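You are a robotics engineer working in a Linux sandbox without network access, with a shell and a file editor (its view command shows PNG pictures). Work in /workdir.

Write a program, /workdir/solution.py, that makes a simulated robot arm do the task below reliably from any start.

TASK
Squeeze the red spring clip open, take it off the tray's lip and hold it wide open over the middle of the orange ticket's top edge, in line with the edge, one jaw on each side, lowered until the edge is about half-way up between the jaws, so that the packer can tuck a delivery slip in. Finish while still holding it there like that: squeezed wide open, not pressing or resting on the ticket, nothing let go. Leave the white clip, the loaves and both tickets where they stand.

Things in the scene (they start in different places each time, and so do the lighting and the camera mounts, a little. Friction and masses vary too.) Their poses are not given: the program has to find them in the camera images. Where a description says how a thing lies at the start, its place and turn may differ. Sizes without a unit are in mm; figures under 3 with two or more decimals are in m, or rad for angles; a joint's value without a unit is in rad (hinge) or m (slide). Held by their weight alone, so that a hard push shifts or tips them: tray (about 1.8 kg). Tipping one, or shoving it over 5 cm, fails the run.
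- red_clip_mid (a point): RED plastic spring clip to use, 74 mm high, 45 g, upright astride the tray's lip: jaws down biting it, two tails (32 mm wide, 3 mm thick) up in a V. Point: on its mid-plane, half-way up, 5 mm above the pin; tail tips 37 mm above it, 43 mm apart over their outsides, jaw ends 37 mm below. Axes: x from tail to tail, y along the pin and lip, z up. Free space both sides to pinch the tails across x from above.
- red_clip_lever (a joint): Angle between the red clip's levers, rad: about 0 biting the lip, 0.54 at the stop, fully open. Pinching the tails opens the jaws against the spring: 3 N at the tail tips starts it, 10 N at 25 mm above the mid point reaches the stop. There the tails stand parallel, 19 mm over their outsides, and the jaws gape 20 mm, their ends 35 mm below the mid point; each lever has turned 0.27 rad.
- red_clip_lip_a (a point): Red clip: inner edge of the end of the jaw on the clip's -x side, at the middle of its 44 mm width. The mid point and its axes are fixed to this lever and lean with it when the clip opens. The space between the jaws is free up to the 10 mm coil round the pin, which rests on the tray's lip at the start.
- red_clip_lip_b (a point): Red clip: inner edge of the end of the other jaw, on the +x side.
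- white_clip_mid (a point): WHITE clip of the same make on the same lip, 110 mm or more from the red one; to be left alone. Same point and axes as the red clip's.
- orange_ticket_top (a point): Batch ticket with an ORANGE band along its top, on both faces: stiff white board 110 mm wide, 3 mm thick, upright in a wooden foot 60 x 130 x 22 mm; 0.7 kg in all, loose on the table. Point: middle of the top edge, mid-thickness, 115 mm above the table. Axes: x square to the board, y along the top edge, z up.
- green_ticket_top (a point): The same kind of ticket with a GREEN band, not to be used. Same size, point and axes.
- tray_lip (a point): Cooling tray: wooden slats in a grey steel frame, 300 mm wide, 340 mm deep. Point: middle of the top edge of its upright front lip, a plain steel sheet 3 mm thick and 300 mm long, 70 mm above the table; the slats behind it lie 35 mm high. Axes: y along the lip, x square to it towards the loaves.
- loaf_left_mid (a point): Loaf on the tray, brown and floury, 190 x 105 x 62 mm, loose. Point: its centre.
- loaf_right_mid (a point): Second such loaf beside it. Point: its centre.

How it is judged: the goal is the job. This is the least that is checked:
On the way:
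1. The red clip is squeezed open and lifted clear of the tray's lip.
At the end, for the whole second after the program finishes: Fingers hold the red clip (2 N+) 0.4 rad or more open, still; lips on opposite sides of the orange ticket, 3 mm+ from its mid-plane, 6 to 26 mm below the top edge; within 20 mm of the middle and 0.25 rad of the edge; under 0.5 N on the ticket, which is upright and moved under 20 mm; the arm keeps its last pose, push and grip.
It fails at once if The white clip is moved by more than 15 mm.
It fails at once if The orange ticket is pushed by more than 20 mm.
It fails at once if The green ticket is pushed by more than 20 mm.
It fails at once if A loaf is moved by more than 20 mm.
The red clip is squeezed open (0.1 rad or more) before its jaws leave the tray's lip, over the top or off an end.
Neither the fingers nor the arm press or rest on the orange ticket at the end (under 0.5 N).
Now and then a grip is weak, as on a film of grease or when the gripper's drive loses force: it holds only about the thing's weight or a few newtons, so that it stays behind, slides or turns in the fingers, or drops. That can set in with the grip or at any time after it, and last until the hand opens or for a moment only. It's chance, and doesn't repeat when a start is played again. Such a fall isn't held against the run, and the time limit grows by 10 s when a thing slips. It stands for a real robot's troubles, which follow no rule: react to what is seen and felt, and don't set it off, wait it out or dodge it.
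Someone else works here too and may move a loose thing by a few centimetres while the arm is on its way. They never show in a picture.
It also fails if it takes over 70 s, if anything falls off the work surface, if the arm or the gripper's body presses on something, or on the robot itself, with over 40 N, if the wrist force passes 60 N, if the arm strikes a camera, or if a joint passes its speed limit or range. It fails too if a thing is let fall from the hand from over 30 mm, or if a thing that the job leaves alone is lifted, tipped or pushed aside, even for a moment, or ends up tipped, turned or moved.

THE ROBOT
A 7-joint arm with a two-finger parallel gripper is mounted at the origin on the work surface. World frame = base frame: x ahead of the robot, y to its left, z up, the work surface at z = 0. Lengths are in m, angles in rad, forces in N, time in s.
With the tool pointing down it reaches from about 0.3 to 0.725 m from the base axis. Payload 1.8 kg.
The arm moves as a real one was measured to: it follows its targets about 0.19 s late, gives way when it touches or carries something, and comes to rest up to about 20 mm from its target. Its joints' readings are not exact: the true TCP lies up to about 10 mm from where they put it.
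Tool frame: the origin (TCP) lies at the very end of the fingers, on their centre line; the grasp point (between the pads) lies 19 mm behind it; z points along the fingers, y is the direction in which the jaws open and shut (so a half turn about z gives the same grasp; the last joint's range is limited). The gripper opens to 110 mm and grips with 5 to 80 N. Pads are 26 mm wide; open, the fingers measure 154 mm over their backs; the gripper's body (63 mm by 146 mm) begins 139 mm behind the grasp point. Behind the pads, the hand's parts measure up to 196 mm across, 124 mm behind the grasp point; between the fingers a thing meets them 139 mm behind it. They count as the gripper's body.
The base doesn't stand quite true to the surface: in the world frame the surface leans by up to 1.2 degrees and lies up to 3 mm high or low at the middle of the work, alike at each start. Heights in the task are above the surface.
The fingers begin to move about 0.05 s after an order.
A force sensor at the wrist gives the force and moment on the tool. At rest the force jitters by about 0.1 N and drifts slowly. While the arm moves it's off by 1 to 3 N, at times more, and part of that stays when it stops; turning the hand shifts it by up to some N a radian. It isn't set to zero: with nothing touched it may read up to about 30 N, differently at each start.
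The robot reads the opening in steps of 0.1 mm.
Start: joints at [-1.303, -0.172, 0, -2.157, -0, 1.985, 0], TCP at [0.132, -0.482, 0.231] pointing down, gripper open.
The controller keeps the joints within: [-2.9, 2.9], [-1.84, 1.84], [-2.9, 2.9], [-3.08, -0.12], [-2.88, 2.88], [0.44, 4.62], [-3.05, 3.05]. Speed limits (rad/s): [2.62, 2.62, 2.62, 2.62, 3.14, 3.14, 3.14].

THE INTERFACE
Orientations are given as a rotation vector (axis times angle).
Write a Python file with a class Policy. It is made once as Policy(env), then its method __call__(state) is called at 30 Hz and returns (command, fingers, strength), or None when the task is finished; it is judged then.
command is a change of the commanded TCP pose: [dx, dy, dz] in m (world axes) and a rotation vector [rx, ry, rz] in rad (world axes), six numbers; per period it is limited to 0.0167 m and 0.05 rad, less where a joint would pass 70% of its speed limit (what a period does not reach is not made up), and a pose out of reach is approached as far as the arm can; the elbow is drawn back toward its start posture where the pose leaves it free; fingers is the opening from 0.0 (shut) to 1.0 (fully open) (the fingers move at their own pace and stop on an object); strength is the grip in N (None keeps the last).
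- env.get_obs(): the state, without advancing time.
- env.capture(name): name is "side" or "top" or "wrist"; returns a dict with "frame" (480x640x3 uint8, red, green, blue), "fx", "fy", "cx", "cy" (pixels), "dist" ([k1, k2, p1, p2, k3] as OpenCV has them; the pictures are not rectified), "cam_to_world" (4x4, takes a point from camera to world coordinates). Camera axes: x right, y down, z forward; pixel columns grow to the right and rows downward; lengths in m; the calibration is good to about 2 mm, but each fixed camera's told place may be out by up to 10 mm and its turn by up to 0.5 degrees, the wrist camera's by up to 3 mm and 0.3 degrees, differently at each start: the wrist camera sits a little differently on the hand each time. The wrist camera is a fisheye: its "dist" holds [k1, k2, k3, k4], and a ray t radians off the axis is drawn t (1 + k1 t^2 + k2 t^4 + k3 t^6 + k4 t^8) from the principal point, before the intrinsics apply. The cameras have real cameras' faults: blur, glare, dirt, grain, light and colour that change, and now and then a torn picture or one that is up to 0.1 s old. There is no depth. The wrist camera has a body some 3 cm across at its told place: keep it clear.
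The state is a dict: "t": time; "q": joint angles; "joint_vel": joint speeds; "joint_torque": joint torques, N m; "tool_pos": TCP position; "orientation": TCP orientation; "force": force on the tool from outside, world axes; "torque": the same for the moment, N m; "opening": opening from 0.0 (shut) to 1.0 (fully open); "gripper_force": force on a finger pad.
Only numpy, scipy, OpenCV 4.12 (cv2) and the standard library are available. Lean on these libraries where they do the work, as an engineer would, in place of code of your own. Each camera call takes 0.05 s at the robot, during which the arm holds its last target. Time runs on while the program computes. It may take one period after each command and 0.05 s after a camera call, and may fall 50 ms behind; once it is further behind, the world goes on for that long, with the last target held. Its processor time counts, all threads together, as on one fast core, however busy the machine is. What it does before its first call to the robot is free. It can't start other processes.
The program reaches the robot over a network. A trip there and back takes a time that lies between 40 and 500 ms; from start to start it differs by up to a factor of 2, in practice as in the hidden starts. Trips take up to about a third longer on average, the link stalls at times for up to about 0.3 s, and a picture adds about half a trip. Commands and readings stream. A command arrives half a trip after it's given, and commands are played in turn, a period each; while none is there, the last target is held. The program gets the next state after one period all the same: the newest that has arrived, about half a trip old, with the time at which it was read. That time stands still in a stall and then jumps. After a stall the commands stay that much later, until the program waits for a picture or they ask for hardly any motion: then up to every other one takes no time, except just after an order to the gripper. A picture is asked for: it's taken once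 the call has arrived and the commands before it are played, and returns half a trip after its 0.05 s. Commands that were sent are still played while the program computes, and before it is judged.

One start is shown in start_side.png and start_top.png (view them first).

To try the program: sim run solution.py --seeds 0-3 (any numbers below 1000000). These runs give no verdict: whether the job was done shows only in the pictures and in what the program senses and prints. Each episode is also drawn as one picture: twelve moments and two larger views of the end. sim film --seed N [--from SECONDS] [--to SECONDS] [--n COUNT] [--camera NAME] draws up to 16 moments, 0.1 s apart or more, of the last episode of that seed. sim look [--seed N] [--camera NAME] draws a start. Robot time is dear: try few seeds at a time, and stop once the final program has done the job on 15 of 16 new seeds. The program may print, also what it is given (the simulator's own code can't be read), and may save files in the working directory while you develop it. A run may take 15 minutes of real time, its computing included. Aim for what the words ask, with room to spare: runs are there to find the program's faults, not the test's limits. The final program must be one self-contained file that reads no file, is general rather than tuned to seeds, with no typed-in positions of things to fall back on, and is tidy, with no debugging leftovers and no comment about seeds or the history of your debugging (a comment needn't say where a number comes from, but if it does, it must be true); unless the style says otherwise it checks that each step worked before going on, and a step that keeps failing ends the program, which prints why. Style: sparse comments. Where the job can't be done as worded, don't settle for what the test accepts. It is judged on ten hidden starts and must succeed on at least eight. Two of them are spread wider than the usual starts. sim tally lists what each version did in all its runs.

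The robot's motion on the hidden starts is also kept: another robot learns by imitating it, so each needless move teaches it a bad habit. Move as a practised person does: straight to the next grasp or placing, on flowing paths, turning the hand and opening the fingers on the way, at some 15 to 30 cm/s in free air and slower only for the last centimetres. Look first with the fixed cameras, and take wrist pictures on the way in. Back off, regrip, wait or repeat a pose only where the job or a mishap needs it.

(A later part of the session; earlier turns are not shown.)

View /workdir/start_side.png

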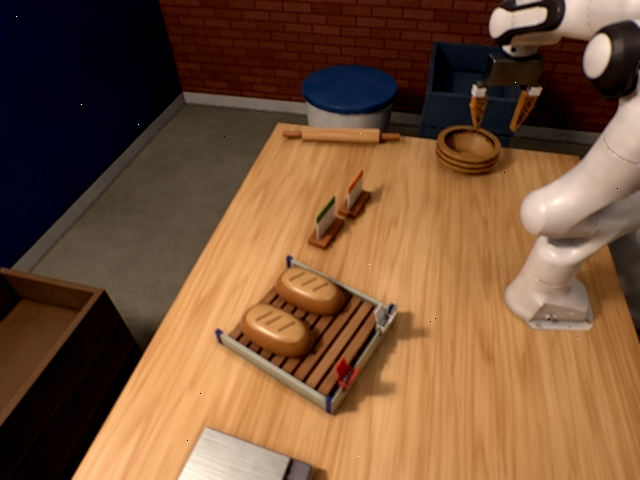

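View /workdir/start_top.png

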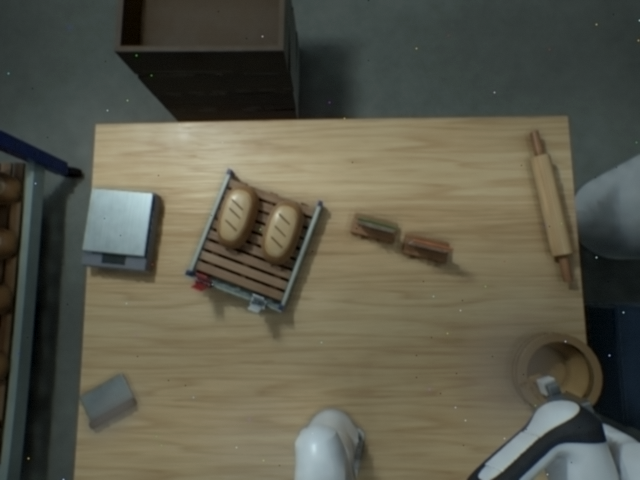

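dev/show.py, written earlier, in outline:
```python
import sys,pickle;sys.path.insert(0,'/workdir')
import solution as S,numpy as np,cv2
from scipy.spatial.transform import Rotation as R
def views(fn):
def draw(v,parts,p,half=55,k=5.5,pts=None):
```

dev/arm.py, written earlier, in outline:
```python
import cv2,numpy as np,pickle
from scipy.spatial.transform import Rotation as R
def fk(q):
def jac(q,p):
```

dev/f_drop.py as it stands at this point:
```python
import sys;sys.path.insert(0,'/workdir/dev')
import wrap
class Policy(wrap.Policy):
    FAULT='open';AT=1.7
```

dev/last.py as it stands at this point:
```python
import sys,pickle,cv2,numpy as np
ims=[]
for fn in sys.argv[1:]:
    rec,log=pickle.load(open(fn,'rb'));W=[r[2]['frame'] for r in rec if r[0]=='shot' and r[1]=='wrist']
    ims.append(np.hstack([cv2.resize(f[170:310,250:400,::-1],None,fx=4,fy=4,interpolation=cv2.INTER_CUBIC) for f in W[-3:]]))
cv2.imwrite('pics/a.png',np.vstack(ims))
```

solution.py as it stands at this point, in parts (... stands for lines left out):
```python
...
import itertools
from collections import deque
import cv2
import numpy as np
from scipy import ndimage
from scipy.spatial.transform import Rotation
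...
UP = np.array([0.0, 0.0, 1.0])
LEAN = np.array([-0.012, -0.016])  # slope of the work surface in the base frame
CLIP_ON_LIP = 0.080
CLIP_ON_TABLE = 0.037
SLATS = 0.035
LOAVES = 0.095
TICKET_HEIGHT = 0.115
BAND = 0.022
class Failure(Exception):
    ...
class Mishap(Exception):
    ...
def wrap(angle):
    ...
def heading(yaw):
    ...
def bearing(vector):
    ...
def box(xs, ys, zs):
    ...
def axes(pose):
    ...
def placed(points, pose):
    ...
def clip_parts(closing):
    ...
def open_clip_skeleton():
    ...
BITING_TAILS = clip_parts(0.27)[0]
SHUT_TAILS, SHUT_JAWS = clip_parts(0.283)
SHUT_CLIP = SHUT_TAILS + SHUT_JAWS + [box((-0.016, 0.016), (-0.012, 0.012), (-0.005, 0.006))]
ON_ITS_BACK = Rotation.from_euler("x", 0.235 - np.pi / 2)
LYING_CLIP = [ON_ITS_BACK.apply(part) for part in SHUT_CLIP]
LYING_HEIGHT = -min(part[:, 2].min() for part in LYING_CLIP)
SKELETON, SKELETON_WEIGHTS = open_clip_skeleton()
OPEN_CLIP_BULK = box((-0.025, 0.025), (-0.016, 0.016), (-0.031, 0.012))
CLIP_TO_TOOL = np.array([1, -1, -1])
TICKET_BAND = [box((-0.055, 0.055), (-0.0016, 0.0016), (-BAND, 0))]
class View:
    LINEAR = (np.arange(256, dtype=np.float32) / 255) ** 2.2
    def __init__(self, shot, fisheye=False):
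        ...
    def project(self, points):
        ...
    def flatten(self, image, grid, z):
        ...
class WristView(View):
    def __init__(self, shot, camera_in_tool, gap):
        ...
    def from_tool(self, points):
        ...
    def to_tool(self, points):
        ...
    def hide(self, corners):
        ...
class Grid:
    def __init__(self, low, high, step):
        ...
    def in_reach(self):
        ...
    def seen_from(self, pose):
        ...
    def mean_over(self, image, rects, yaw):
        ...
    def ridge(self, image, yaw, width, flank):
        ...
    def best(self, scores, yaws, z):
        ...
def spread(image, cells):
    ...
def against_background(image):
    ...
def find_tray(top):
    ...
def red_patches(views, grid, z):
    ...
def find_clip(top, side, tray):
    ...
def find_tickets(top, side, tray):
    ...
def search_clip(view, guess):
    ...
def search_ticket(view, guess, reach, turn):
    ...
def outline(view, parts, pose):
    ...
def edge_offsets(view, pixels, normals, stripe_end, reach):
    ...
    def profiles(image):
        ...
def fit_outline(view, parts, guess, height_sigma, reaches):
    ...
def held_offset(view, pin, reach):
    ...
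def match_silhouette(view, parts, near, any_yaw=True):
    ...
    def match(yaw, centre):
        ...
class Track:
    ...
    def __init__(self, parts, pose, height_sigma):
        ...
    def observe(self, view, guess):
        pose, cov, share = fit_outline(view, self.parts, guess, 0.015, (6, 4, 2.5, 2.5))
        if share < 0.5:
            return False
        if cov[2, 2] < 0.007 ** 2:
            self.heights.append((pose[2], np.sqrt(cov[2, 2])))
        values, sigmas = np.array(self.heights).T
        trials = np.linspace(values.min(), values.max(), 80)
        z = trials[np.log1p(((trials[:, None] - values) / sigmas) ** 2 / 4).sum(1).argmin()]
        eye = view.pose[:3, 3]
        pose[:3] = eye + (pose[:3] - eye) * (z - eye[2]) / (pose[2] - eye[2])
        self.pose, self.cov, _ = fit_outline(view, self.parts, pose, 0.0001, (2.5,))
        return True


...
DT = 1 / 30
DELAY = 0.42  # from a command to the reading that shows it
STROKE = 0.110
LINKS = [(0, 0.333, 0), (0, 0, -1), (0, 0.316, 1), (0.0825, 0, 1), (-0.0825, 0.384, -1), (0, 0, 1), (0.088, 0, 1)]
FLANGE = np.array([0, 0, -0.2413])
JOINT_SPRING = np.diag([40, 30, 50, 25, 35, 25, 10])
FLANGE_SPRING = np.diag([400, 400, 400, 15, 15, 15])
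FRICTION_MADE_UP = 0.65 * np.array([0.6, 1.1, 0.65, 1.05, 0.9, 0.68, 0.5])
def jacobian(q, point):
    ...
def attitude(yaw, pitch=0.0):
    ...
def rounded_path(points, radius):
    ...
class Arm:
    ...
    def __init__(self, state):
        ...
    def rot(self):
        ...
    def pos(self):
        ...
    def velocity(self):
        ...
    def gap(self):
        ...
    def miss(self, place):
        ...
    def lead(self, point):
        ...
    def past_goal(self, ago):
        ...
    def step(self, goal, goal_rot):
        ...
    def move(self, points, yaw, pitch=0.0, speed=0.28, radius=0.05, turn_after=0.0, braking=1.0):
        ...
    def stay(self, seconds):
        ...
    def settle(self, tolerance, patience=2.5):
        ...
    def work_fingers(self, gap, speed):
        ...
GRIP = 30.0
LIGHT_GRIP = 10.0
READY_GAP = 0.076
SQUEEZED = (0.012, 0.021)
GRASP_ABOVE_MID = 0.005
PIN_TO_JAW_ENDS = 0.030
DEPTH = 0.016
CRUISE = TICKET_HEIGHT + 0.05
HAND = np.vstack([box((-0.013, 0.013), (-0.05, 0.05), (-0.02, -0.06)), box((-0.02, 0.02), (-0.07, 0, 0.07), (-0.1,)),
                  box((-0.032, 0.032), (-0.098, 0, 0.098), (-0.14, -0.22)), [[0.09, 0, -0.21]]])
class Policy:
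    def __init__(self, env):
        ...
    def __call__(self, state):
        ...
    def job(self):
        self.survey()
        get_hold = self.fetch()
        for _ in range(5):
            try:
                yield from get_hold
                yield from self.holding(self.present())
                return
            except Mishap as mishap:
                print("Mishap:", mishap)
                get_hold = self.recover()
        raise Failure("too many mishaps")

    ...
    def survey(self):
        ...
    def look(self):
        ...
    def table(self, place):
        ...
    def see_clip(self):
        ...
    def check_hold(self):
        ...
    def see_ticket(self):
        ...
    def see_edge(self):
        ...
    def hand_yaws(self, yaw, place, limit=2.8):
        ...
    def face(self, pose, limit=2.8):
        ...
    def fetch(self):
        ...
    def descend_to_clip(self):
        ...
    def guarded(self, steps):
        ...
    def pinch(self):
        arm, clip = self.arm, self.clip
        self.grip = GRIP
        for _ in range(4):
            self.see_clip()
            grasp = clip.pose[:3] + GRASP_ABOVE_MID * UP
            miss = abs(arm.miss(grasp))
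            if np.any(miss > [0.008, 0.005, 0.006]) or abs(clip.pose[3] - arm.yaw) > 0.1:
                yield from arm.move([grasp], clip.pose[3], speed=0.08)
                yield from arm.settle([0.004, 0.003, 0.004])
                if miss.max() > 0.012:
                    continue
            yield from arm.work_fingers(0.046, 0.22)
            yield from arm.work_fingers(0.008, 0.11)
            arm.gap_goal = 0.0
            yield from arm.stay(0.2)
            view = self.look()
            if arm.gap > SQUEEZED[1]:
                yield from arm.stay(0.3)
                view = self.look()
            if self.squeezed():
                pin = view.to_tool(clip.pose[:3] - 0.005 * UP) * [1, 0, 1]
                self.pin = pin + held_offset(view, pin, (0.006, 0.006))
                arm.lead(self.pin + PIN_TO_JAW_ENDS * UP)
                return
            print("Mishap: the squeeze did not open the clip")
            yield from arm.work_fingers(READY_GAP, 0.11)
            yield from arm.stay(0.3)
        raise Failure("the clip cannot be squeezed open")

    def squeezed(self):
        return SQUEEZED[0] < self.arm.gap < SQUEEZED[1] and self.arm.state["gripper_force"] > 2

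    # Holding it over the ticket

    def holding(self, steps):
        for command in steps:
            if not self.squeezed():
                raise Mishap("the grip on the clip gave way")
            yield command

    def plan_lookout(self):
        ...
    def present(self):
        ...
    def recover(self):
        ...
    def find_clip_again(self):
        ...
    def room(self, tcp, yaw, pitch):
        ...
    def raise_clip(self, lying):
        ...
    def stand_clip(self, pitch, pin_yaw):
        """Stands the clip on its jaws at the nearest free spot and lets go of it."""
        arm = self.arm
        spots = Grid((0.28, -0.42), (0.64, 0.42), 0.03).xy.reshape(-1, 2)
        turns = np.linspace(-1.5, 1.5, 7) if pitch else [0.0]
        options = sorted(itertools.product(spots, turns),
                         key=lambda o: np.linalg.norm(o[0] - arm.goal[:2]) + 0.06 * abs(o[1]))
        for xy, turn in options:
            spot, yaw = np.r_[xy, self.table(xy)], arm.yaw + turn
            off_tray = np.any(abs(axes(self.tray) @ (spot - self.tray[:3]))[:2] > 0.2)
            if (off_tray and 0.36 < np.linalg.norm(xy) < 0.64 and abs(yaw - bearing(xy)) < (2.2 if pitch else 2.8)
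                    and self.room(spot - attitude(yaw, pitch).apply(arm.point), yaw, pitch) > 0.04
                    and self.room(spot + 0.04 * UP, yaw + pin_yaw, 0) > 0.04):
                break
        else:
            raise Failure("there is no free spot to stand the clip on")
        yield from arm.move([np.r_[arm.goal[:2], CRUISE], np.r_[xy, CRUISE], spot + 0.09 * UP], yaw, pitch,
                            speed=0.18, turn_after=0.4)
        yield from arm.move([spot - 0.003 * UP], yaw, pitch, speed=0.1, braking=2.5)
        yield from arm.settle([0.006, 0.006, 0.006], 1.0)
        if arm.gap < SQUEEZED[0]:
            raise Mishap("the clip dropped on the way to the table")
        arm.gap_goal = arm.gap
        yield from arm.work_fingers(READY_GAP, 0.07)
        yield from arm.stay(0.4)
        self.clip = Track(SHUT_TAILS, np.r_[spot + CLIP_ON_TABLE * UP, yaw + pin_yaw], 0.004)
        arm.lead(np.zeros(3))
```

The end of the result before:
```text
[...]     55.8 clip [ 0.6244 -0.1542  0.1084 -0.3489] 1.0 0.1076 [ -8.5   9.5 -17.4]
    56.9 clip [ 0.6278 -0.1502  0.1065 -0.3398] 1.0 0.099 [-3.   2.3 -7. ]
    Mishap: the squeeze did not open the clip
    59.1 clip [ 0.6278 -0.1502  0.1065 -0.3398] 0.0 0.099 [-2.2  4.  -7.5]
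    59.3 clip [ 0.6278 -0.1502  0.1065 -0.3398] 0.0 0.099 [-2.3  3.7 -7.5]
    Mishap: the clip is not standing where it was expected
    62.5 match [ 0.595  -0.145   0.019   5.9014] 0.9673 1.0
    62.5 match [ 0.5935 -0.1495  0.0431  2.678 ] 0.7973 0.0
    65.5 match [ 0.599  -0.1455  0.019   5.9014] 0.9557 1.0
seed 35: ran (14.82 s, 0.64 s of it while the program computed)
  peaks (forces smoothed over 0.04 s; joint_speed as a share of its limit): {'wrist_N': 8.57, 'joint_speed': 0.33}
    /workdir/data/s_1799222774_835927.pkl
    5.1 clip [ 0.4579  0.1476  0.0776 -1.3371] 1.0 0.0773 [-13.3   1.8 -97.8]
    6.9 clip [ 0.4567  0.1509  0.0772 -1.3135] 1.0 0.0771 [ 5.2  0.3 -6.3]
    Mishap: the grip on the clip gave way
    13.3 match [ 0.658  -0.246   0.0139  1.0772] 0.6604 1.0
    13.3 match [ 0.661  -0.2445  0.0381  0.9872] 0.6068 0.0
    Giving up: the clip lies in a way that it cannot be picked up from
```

```bash
cd /workdir; cat > dev/dbg2.py <<'E'
from show import *
import glob
for fn in ['data/s_1799222615_210257.pkl','data/s_1799222775_52554.pkl','data/s_1799222775_29838.pkl']:
    rec,log=pickle.load(open(fn,'rb'));print(fn)
    for i in range(1,len(log)):
        st=log[i][0];r=R.from_rotvec(st['orientation']);x=r.apply([1,0,0]);y=r.apply([0,1,0]);pitch=np.arcsin(x[2])
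        if abs(pitch)>.15 and ((log[i][4]==0)!=(log[i-1][4]==0)):
            for k in (-45,0,8,20,30):
                st=log[i+k][0];r=R.from_rotvec(st['orientation']);x=r.apply([1,0,0]);y=r.apply([0,1,0])
                print('  ' if k else '* ','%.1f pitch %.3f roll %.3f yaw %.2f gap %.1f'%(st['t'],np.arcsin(x[2]),y[2],S.bearing(x),st['opening']*110),(log[i+k][2]-log[i+k][1])*1e3,st['force']-log[i-45][0]['force'])
sh=[];bad=[];rg=np.random.default_rng(0);cs=[]
for fn in sorted(glob.glob('data/r_*'))[:18]:
    for k,v,a in views(fn):
        if k=='clip': cs.append(S.fit_outline(v,S.BITING_TAILS,a[0],.015,(6,4,2.5,2.5))[2])
        if k=='hold': pin=a[1][:3].copy();pin[2]=a[0][2]
        if k=='edge':
            v.hide(pin+S.OPEN_CLIP_BULK*S.CLIP_TO_TOOL);p=a[2];sh.append(S.fit_outline(v,S.TICKET_BAND,p,.015,(6,4,2.5,2.5))[2])
            for t in range(12):
                g=p+np.r_[rg.uniform(.015,.045)*S.heading(rg.uniform(0,6.3)),0];q,c,s=S.fit_outline(v,S.TICKET_BAND,g,.015,(6,4,2.5,2.5))
                e=S.axes(p)@(q-p)[:3]
                if abs(e[1])>.005 or abs(e[0])>.012: bad.append((s,np.sqrt(np.trace(c[:2,:2])),abs(e[0]),abs(e[1])))
print(np.sort(cs)[:8],np.sort(sh)[:12]);bad=np.array(bad);print(len(bad));print(bad[np.argsort(-bad[:,0])][:25])
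E
python3 dev/dbg2.py; sim film --seed 34 --from 24 --to 29 --n 12 --camera wrist
```

```text
data/s_1799222615_210257.pkl
   17.8 pitch 0.348 roll -0.011 yaw 0.99 gap 64.0 [-5.4478 -5.2502 23.1929] [0. 0. 0.]
*  19.3 pitch 0.349 roll -0.019 yaw 0.99 gap 48.4 [-0.8455  1.4452  0.9882] [ 0.0401  0.2127 -0.0576]
   19.6 pitch 0.351 roll -0.019 yaw 0.98 gap 28.5 [-0.2304  1.1383  1.1141] [-0.1977  0.3273  0.1579]
   20.0 pitch 0.353 roll -0.020 yaw 0.98 gap 28.5 [0.9531 0.5257 1.031 ] [-0.2438  0.2416  0.3979]
   20.3 pitch 0.355 roll -0.020 yaw 0.98 gap 28.5 [  1.1245   0.4787 -13.4451] [-0.1253  0.2465  0.3588]
   24.1 pitch -0.954 roll 0.000 yaw 1.99 gap 28.5 [-2.5774 -2.4132  7.572 ] [0. 0. 0.]
*  25.6 pitch -0.958 roll 0.005 yaw 2.00 gap 28.5 [-1.845   0.3079  4.1262] [-1.0269  0.6154  4.3948]
   25.9 pitch -0.960 roll 0.009 yaw 1.99 gap 28.5 [0.6062 0.2239 4.0107] [-1.3054  0.5959  4.9285]
   26.3 pitch -0.957 roll 0.003 yaw 2.00 gap 51.8 [-1.7683  0.2997 -1.3132] [-0.0257  0.5877  0.589 ]
   26.6 pitch -0.957 roll 0.002 yaw 2.00 gap 74.6 [-1.5814  0.184  -2.5256] [-0.125   0.4373  0.6099]
data/s_1799222775_52554.pkl
   20.4 pitch 0.487 roll 0.001 yaw 0.24 gap 64.0 [-3.003  -5.6924  5.8535] [0. 0. 0.]
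*  21.9 pitch 0.483 roll 0.001 yaw 0.24 gap 45.9 [-2.9999  0.983  -0.7135] [ 1.0154  3.2268 -1.7801]
   22.2 pitch 0.489 roll -0.008 yaw 0.24 gap 29.7 [-0.1258  6.309  -0.2221] [ 2.331   2.0155 -3.4204]
   22.6 pitch 0.488 roll -0.003 yaw 0.25 gap 29.7 [ 0.1692  5.5884 -1.2094] [ 3.0094  1.6432 -3.2142]
   23.0 pitch 0.490 roll -0.007 yaw 0.25 gap 29.7 [  0.2566   5.6603 -17.6937] [ 3.1983  1.6364 -4.6912]
   28.1 pitch -0.790 roll -0.034 yaw -1.21 gap 30.0 [ 4.0905  2.6101 -6.638 ] [0. 0. 0.]
*  29.6 pitch -0.817 roll -0.046 yaw -1.21 gap 30.6 [ 5.4401  4.2705 -3.2514] [0.0989 0.6209 1.0879]
   29.9 pitch -0.817 roll -0.046 yaw -1.21 gap 30.3 [ 4.5488  3.8162 -3.169 ] [0.7444 1.0276 0.1664]
   30.3 pitch -0.815 roll -0.033 yaw -1.21 gap 45.0 [ -1.9829   2.186  -11.6861] [ -1.3615   3.325  -11.0322]
   30.6 pitch -0.817 roll -0.021 yaw -1.21 gap 69.7 [ -7.5653   0.7949 -20.0405] [ -1.4668   2.8584 -11.4924]
   47.7 pitch -0.450 roll -0.003 yaw -1.12 gap 64.0 [-0.8832  0.0783 -5.3897] [0. 0. 0.]
*  49.2 pitch -0.452 roll -0.006 yaw -1.12 gap 59.8 [ 0.1683  0.0551 -5.6421] [-0.1571 -0.0299  0.0422]
   49.5 pitch -0.452 roll -0.006 yaw -1.12 gap 33.4 [ 0.8481 -0.1802 -5.7535] [-0.0157 -0.0511 -0.0554]
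   49.9 pitch -0.453 roll -0.007 yaw -1.12 gap 29.0 [ 0.6511 -0.5926 -8.3202] [-0.0345 -0.04    0.0227]
   50.2 pitch -0.453 roll -0.007 yaw -1.12 gap 29.0 [  0.6993  -0.5797 -20.0201] [-0.132   0.0098 -0.2308]
   54.0 pitch 0.909 roll 0.044 yaw -1.03 gap 25.8 [-7.9768 -5.1563 10.3164] [0. 0. 0.]
*  55.5 pitch 0.910 roll 0.034 yaw -1.05 gap 26.9 [1.7622 1.0253 3.3396] [-1.5455  0.6008  4.2793]
   55.8 pitch 0.909 roll 0.029 yaw -1.06 gap 27.1 [4.2543 1.9267 1.5173] [-1.9192  0.2153  5.6321]
   56.2 pitch 0.894 roll 0.028 yaw -1.06 gap 45.2 [ 1.7572  6.1492 -2.8845] [-0.8633 -0.6331  0.6447]
   56.5 pitch 0.890 roll 0.025 yaw -1.06 gap 69.0 [ 1.7409  7.6646 -4.4723] [-0.546  -0.1397  0.6696]
   69.3 pitch -0.442 roll -0.052 yaw 1.97 gap 64.0 [-4.5444 11.2361 21.145 ] [0. 0. 0.]
*  70.8 pitch -0.451 roll -0.030 yaw 1.96 gap 45.9 [ 0.6632  1.2099 -4.9607] [-0.1575  0.2387 -0.1633]
   71.1 pitch -0.451 roll -0.030 yaw 1.96 gap 27.5 [ 0.7366  0.8596 -5.1036] [-0.6914  0.501   0.6971]
   71.5 pitch -0.452 roll -0.029 yaw 1.96 gap 27.5 [ 0.6796  1.0634 -7.837 ] [-0.825   0.7351  2.0557]
   71.8 pitch -0.453 roll -0.028 yaw 1.96 gap 27.5 [  0.7443   1.0421 -19.31  ] [-0.9822  0.9746  2.3949]
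   76.3 pitch 0.917 roll 0.039 yaw 2.01 gap 27.4 [ 4.5207  1.5205 27.178 ] [0. 0. 0.]
*  77.8 pitch 0.927 roll 0.062 yaw 2.05 gap 27.8 [5.566  3.158  1.3351] [1.1292 0.017  6.9668]
   78.1 pitch 0.921 roll 0.065 yaw 2.06 gap 29.1 [5.43   1.2355 0.7894] [0.8625 0.1657 5.94  ]
   78.5 pitch 0.900 roll 0.052 yaw 2.05 gap 57.5 [ -3.0347  -4.7256 -10.6755] [-0.3708  0.431   1.0359]
   78.8 pitch 0.897 roll 0.049 yaw 2.05 gap 75.8 [-2.5187 -3.7616 -7.6067] [-0.2968  0.5453  0.6464]
data/s_1799222775_29838.pkl
   15.7 pitch -0.495 roll 0.008 yaw -2.44 gap 64.0 [-11.1231  -8.8162  33.4418] [0. 0. 0.]
*  17.2 pitch -0.483 roll -0.001 yaw -2.44 gap 58.8 [-0.0721 -1.6517  0.3898] [ 0.0334 -0.2551  0.0789]
   17.4 pitch -0.479 roll -0.004 yaw -2.44 gap 34.8 [ 0.5306 -2.9428 -0.1619] [-0.354  -0.0839 -0.0552]
   17.8 pitch -0.475 roll -0.007 yaw -2.44 gap 30.9 [ 0.1406 -3.5412 -2.5714] [-0.5522  0.0954 -0.2975]
   18.2 pitch -0.473 roll -0.010 yaw -2.44 gap 31.0 [  0.8166  -3.9559 -19.9382] [-0.5303  0.2389 -0.3927]
   22.9 pitch 0.873 roll 0.011 yaw -1.91 gap 27.4 [ 5.7695 -6.1473 36.9201] [0. 0. 0.]
*  24.4 pitch 0.882 roll -0.000 yaw -1.93 gap 27.7 [ 5.3375 -2.9605  8.2548] [0.3413 0.5806 4.1446]
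   24.7 pitch 0.883 roll -0.002 yaw -1.93 gap 27.7 [ 5.0729 -2.0753  7.7269] [0.4385 0.6036 4.3144]
   25.1 pitch 0.875 roll 0.007 yaw -1.92 gap 48.5 [-0.7044  1.5729 -0.7595] [-0.0298  0.4558  0.9291]
   25.4 pitch 0.875 roll 0.007 yaw -1.92 gap 72.0 [-2.1356  2.0193 -2.6904] [-0.2227  0.213   0.9008]
   39.6 pitch 0.506 roll 0.002 yaw 1.15 gap 64.0 [ 0.6491 -5.8351 18.2124] [0. 0. 0.]
*  41.1 pitch 0.502 roll -0.009 yaw 1.16 gap 50.3 [-1.0579  1.1564 -0.0805] [ 0.0531 -0.0916 -0.1774]
   41.3 pitch 0.504 roll -0.008 yaw 1.16 gap 27.8 [-0.6455  1.4928  0.4085] [ 0.1007 -0.1606  0.0042]
   41.7 pitch 0.507 roll -0.007 yaw 1.16 gap 27.8 [-0.3745  2.0334  1.2286] [-0.0834 -0.1428 -0.5535]
   42.1 pitch 0.510 roll -0.007 yaw 1.16 gap 27.8 [-0.0435  2.1166 -9.6214] [-0.026  -0.1572 -0.5162]
   46.7 pitch -0.832 roll -0.015 yaw 1.20 gap 27.7 [ 1.9015 -8.073  29.2738] [0. 0. 0.]
*  48.2 pitch -0.841 roll -0.004 yaw 1.18 gap 28.1 [ 3.1574 -4.1995  8.5847] [ 0.2228 -0.1311  4.5505]
   48.4 pitch -0.842 roll -0.003 yaw 1.18 gap 28.2 [ 3.3754 -3.2187  8.1668] [ 0.4672 -0.3501  4.9799]
   48.8 pitch -0.830 roll -0.015 yaw 1.19 gap 53.4 [-1.5519  3.2032 -4.8996] [-0.5799  0.0906  0.5109]
   49.2 pitch -0.830 roll -0.013 yaw 1.19 gap 75.0 [-1.561   2.9613 -5.6185] [-0.4862  0.0764  1.2155]
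   66.5 pitch -0.501 roll -0.001 yaw 1.19 gap 64.0 [ 1.8553  3.0344 19.8906] [0. 0. 0.]
*  68.0 pitch -0.508 roll 0.001 yaw 1.19 gap 40.2 [-1.2488 -1.3887  1.9268] [-1.0547 -0.7027 -0.7636]
   68.2 pitch -0.509 roll 0.001 yaw 1.19 gap 28.9 [-1.5369 -0.9414  1.7321] [-0.811  -0.7739 -0.4265]
   68.6 pitch -0.510 roll 0.001 yaw 1.19 gap 28.9 [-1.946  -0.749   1.9887] [-0.7612 -0.8401 -0.2947]
   69.0 pitch -0.510 roll 0.001 yaw 1.19 gap 28.9 [ -2.294   -0.3073 -10.259 ] [-0.9736 -0.9765 -0.323 ]
   72.5 pitch 0.810 roll -0.008 yaw 1.18 gap 28.9 [-6.0311  0.1191 -1.9977] [0. 0. 0.]
*  74.0 pitch 0.830 roll -0.005 yaw 1.18 gap 28.9 [2.3141 4.0015 0.7215] [ 0.9385  0.1258 -0.0119]
   74.3 pitch 0.836 roll -0.003 yaw 1.18 gap 32.6 [ 4.0636  4.2007 -0.0551] [0.5424 0.3715 0.4598]
   74.7 pitch 0.840 roll 0.000 yaw 1.18 gap 59.6 [3.9109 3.1275 2.0043] [0.9127 0.3174 0.6141]
   75.0 pitch 0.840 roll 0.002 yaw 1.19 gap 75.8 [2.4488 1.0781 2.6373] [0.942  0.151  0.5271]
[0.7917 0.7949 0.8    0.8409 0.8947 0.8974 0.9167 0.9231] [0.875  0.8824 0.9    0.9167 0.9412 0.9444 0.95   0.95   0.9524 1.     1.     1.    ]
426
[[0.7778 0.0012 0.0126 0.0001]
 [0.7143 0.0016 0.025  0.0001]
 [0.6923 0.0009 0.018  0.0155]
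 [0.6667 0.0041 0.0313 0.0189]
 [0.6154 0.02   0.0414 0.0008]
 [0.6111 0.02   0.0138 0.0001]
 [0.6111 0.02   0.0146 0.    ]
 [0.6    0.02   0.0169 0.    ]
 [0.6    0.0089 0.0412 0.0009]
 [0.6    0.02   0.018  0.0001]
 [0.6    0.02   0.015  0.0003]
 [0.5882 0.02   0.0142 0.0001]
 [0.5833 0.0201 0.0388 0.0011]
 [0.5789 0.02   0.0169 0.0001]
 [0.5789 0.02   0.0174 0.    ]
 [0.5714 0.02   0.0197 0.    ]
 [0.5556 0.02   0.0181 0.0001]
 [0.5556 0.02   0.0185 0.0002]
 [0.5556 0.02   0.0153 0.0004]
 [0.5385 0.02   0.0453 0.0003]
 [0.5333 0.0019 0.0186 0.0093]
 [0.5294 0.02   0.018  0.0001]
 [0.5294 0.02   0.0151 0.0001]
 [0.5294 0.02   0.0177 0.    ]
 [0.5263 0.02   0.0209 0.0002]]
picture: /workdir/pics/part_1_34.png
```

```bash
cd /workdir; python3 - <<'E'
s=open('solution.py').read()
s=s.replace("if share < 0.5:","if share < 0.7:")
old=s[s.index("        yield from arm.move([spot - 0.003 * UP]"):s.index("        self.clip = Track(SHUT_TAILS, np.r_[spot")]
new='''        yield from arm.stay(0.3)
        trim = arm.trim.copy()
        yield from arm.move([spot - 0.004 * UP], yaw, pitch, speed=0.1, braking=2.5)
        yield from arm.stay(DELAY + 0.1)
        if arm.gap < SQUEEZED[0]:
            raise Mishap("the clip dropped on the way to the table")
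        if pitch:
            # The hand must not be pressing as it lets go, or it springs forward and knocks the clip over.
            spot, arm.trim = np.r_[arm.pos[:2], spot[2]], trim
            yield from arm.move([arm.pos + 0.002 * UP], yaw, pitch, speed=0.04)
            yield from arm.stay(DELAY + 0.3)
        arm.gap_goal = arm.gap
        yield from arm.work_fingers(READY_GAP, 0.2 if pitch else 0.07)
        yield from arm.stay(0.4)
'''
s=s.replace(old,new)
s=s.replace('''                print("Mishap:", mishap)
''','''                print("Mishap:", mishap)
                if self.arm.state["t"] > 58:
                    raise Failure("no time is left for another try") from None
''')
open('solution.py','w').write(s)
import pickle,cv2,numpy as np
rec,log=pickle.load(open('data/s_1799222774_835927.pkl','rb'));W=[r[2]['frame'] for r in rec if r[0]=='shot' and r[1]=='wrist']
cv2.imwrite('pics/a.png',cv2.resize(W[-1][120:340,200:440,::-1],None,fx=3,fy=3,interpolation=cv2.INTER_CUBIC))
E
F='grep -v drawn\|printed\|^..run'
sim run dev/f_drop.py --seeds 33,34,36 | $F | cut -c1-150
```

View /workdir/pics/a.png

```text
seed 33: ran (14.72 s, 0.63 s of it while the program computed)
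  peaks (forces smoothed over 0.04 s; joint_speed as a share of its limit): {'wrist_N': 5.29, 'joint_speed': 0.26}
    /workdir/data/s_1799222874_531107.pkl
    5.4 clip [ 0.4642  0.2866  0.0725 -1.4864] 1.0 0.0713 [ -4.9   2.3 -99.9]
    7.3 clip [ 0.4622  0.2888  0.0761 -1.4807] 1.0 0.0766 [ 3.8 -1.6 -0.8]
    Mishap: the grip on the clip gave way
    13.2 match [0.4995 0.0075 0.013  5.236 ] 0.6263 1.0
    13.2 match [0.4995 0.0105 0.0372 2.2662] 0.5633 0.0
    13.2 match [ 0.4965 -0.003   0.1252  2.0344] 0.4814 0.0
    Giving up: the clip lies in a way that it cannot be picked up from
seed 34: ran (63.72 s, 0.96 s of it while the program computed)
  peaks (forces smoothed over 0.04 s; joint_speed as a share of its limit): {'wrist_N': 6.84, 'joint_speed': 0.56}
    /workdir/data/s_1799222874_671289.pkl
    5.2 clip [ 0.423   0.2675  0.082  -1.4762] 1.0 0.0831 [ -4.6  10.7 -93.1]
    6.8 clip [ 0.4224  0.2699  0.0816 -1.4841] 1.0 0.0816 [ 3.8 -0.1 -5.6]
    Mishap: the grip on the clip gave way
    12.4 match [ 0.393  -0.0975  0.021   2.3262] 0.9532 1.0
    12.4 match [ 0.393  -0.099   0.0451  2.3862] 0.8015 0.0
    12.4 match [ 0.387  -0.1155  0.1331  2.3862] 0.8076 0.0
    15.2 match [ 0.388  -0.0995  0.021   2.2962] 0.8878 1.0
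    31.5 clip [ 0.5852 -0.1549  0.0435 -0.3154] 0.0 0.0435 [  -1.7   -1.6 -100.4]
    31.8 clip [ 0.5852 -0.1549  0.0435 -0.3154] 0.0 0.0435 [  -1.6   -1.7 -100.5]
    Mishap: the clip is not standing where it was expected
    34.6 match [ 0.554  -0.1995  0.0202  2.738 ] 0.9587 1.0
    34.6 match [ 0.56   -0.1905  0.0443  2.678 ] 0.8129 0.0
    37.6 match [ 0.5505 -0.2015  0.0202  2.708 ] 0.9563 1.0
    53.2 clip [ 0.5758 -0.1879  0.0427 -0.3974] 1.0 0.0419 [   3.1   -5.2 -102.6]
    54.9 clip [ 0.5762 -0.1862  0.0434 -0.4076] 1.0 0.0436 [-0.5  1.2 -5.7]
    55.8 offset [1.8 0.3 0. ]
    59.1 ticket [ 0.4453 -0.1248  0.1192 -2.1872] 1.0 0.1182 [-59.3 -63.4 -46.8]
    60.8 ticket [ 0.4446 -0.1252  0.1204 -2.1784] 1.0 0.1211 [  0.7   2.2 -15.7]
    62.3 ticket [ 0.4446 -0.1248  0.1205 -2.1788] 1.0 0.1205 [ 2.   0.8 15.6]
    Holding the clip open: jaw ends 16 mm below the edge, 0.8 mm off its plane, 2 mm from its middle
    DONE 62.3 pin [ 0.6848 -0.125  13.2043]
seed 36: ran (44.32 s, 0.78 s of it while the program computed)
  peaks (forces smoothed over 0.04 s; joint_speed as a share of its limit): {'wrist_N': 7.17, 'joint_speed': 0.47}
    /workdir/data/s_1799222874_587355.pkl
    5.3 clip [ 0.5185  0.2171  0.0777 -1.4738] 1.0 0.0779 [ -6.4   3.1 -94.8]
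    7.1 clip [ 0.5172  0.2197  0.0781 -1.4693] 1.0 0.0782 [ 4.7 -0.6 -3.4]
    Mishap: the grip on the clip gave way
    13.3 match [ 0.4655 -0.103   0.0168  3.3134] 0.9649 1.0
    13.3 match [ 0.4655 -0.0955  0.0409  0.1718] 0.7943 0.0
    15.9 match [ 0.462  -0.1035  0.0168  3.3134] 0.8685 1.0
    32.5 clip [ 0.4588 -0.0359  0.0358 -2.5038] 1.0 0.0335 [  -5.6    0.7 -102.8]
    34.4 clip [ 0.459  -0.0337  0.0369 -2.5034] 1.0 0.0371 [ 3.2 -2.5 -4.5]
    35.4 offset [-2.   2.8  0. ]
    39.3 ticket [ 0.4901 -0.1799  0.1218 -0.196 ] 1.0 0.1223 [-77.4 -78.6 -41.6]
    41.2 ticket [ 0.4915 -0.1799  0.1218 -0.1915] 1.0 0.1223 [ -5.2   1.3 -14.5]
    42.9 ticket [ 0.4916 -0.1794  0.1226 -0.1932] 1.0 0.1231 [-0.2  1.  15.8]
    Holding the clip open: jaw ends 16 mm below the edge, 1.0 mm off its plane, 0 mm from its middle
    DONE 42.9 pin [-2.9061  2.25   11.8278]
```

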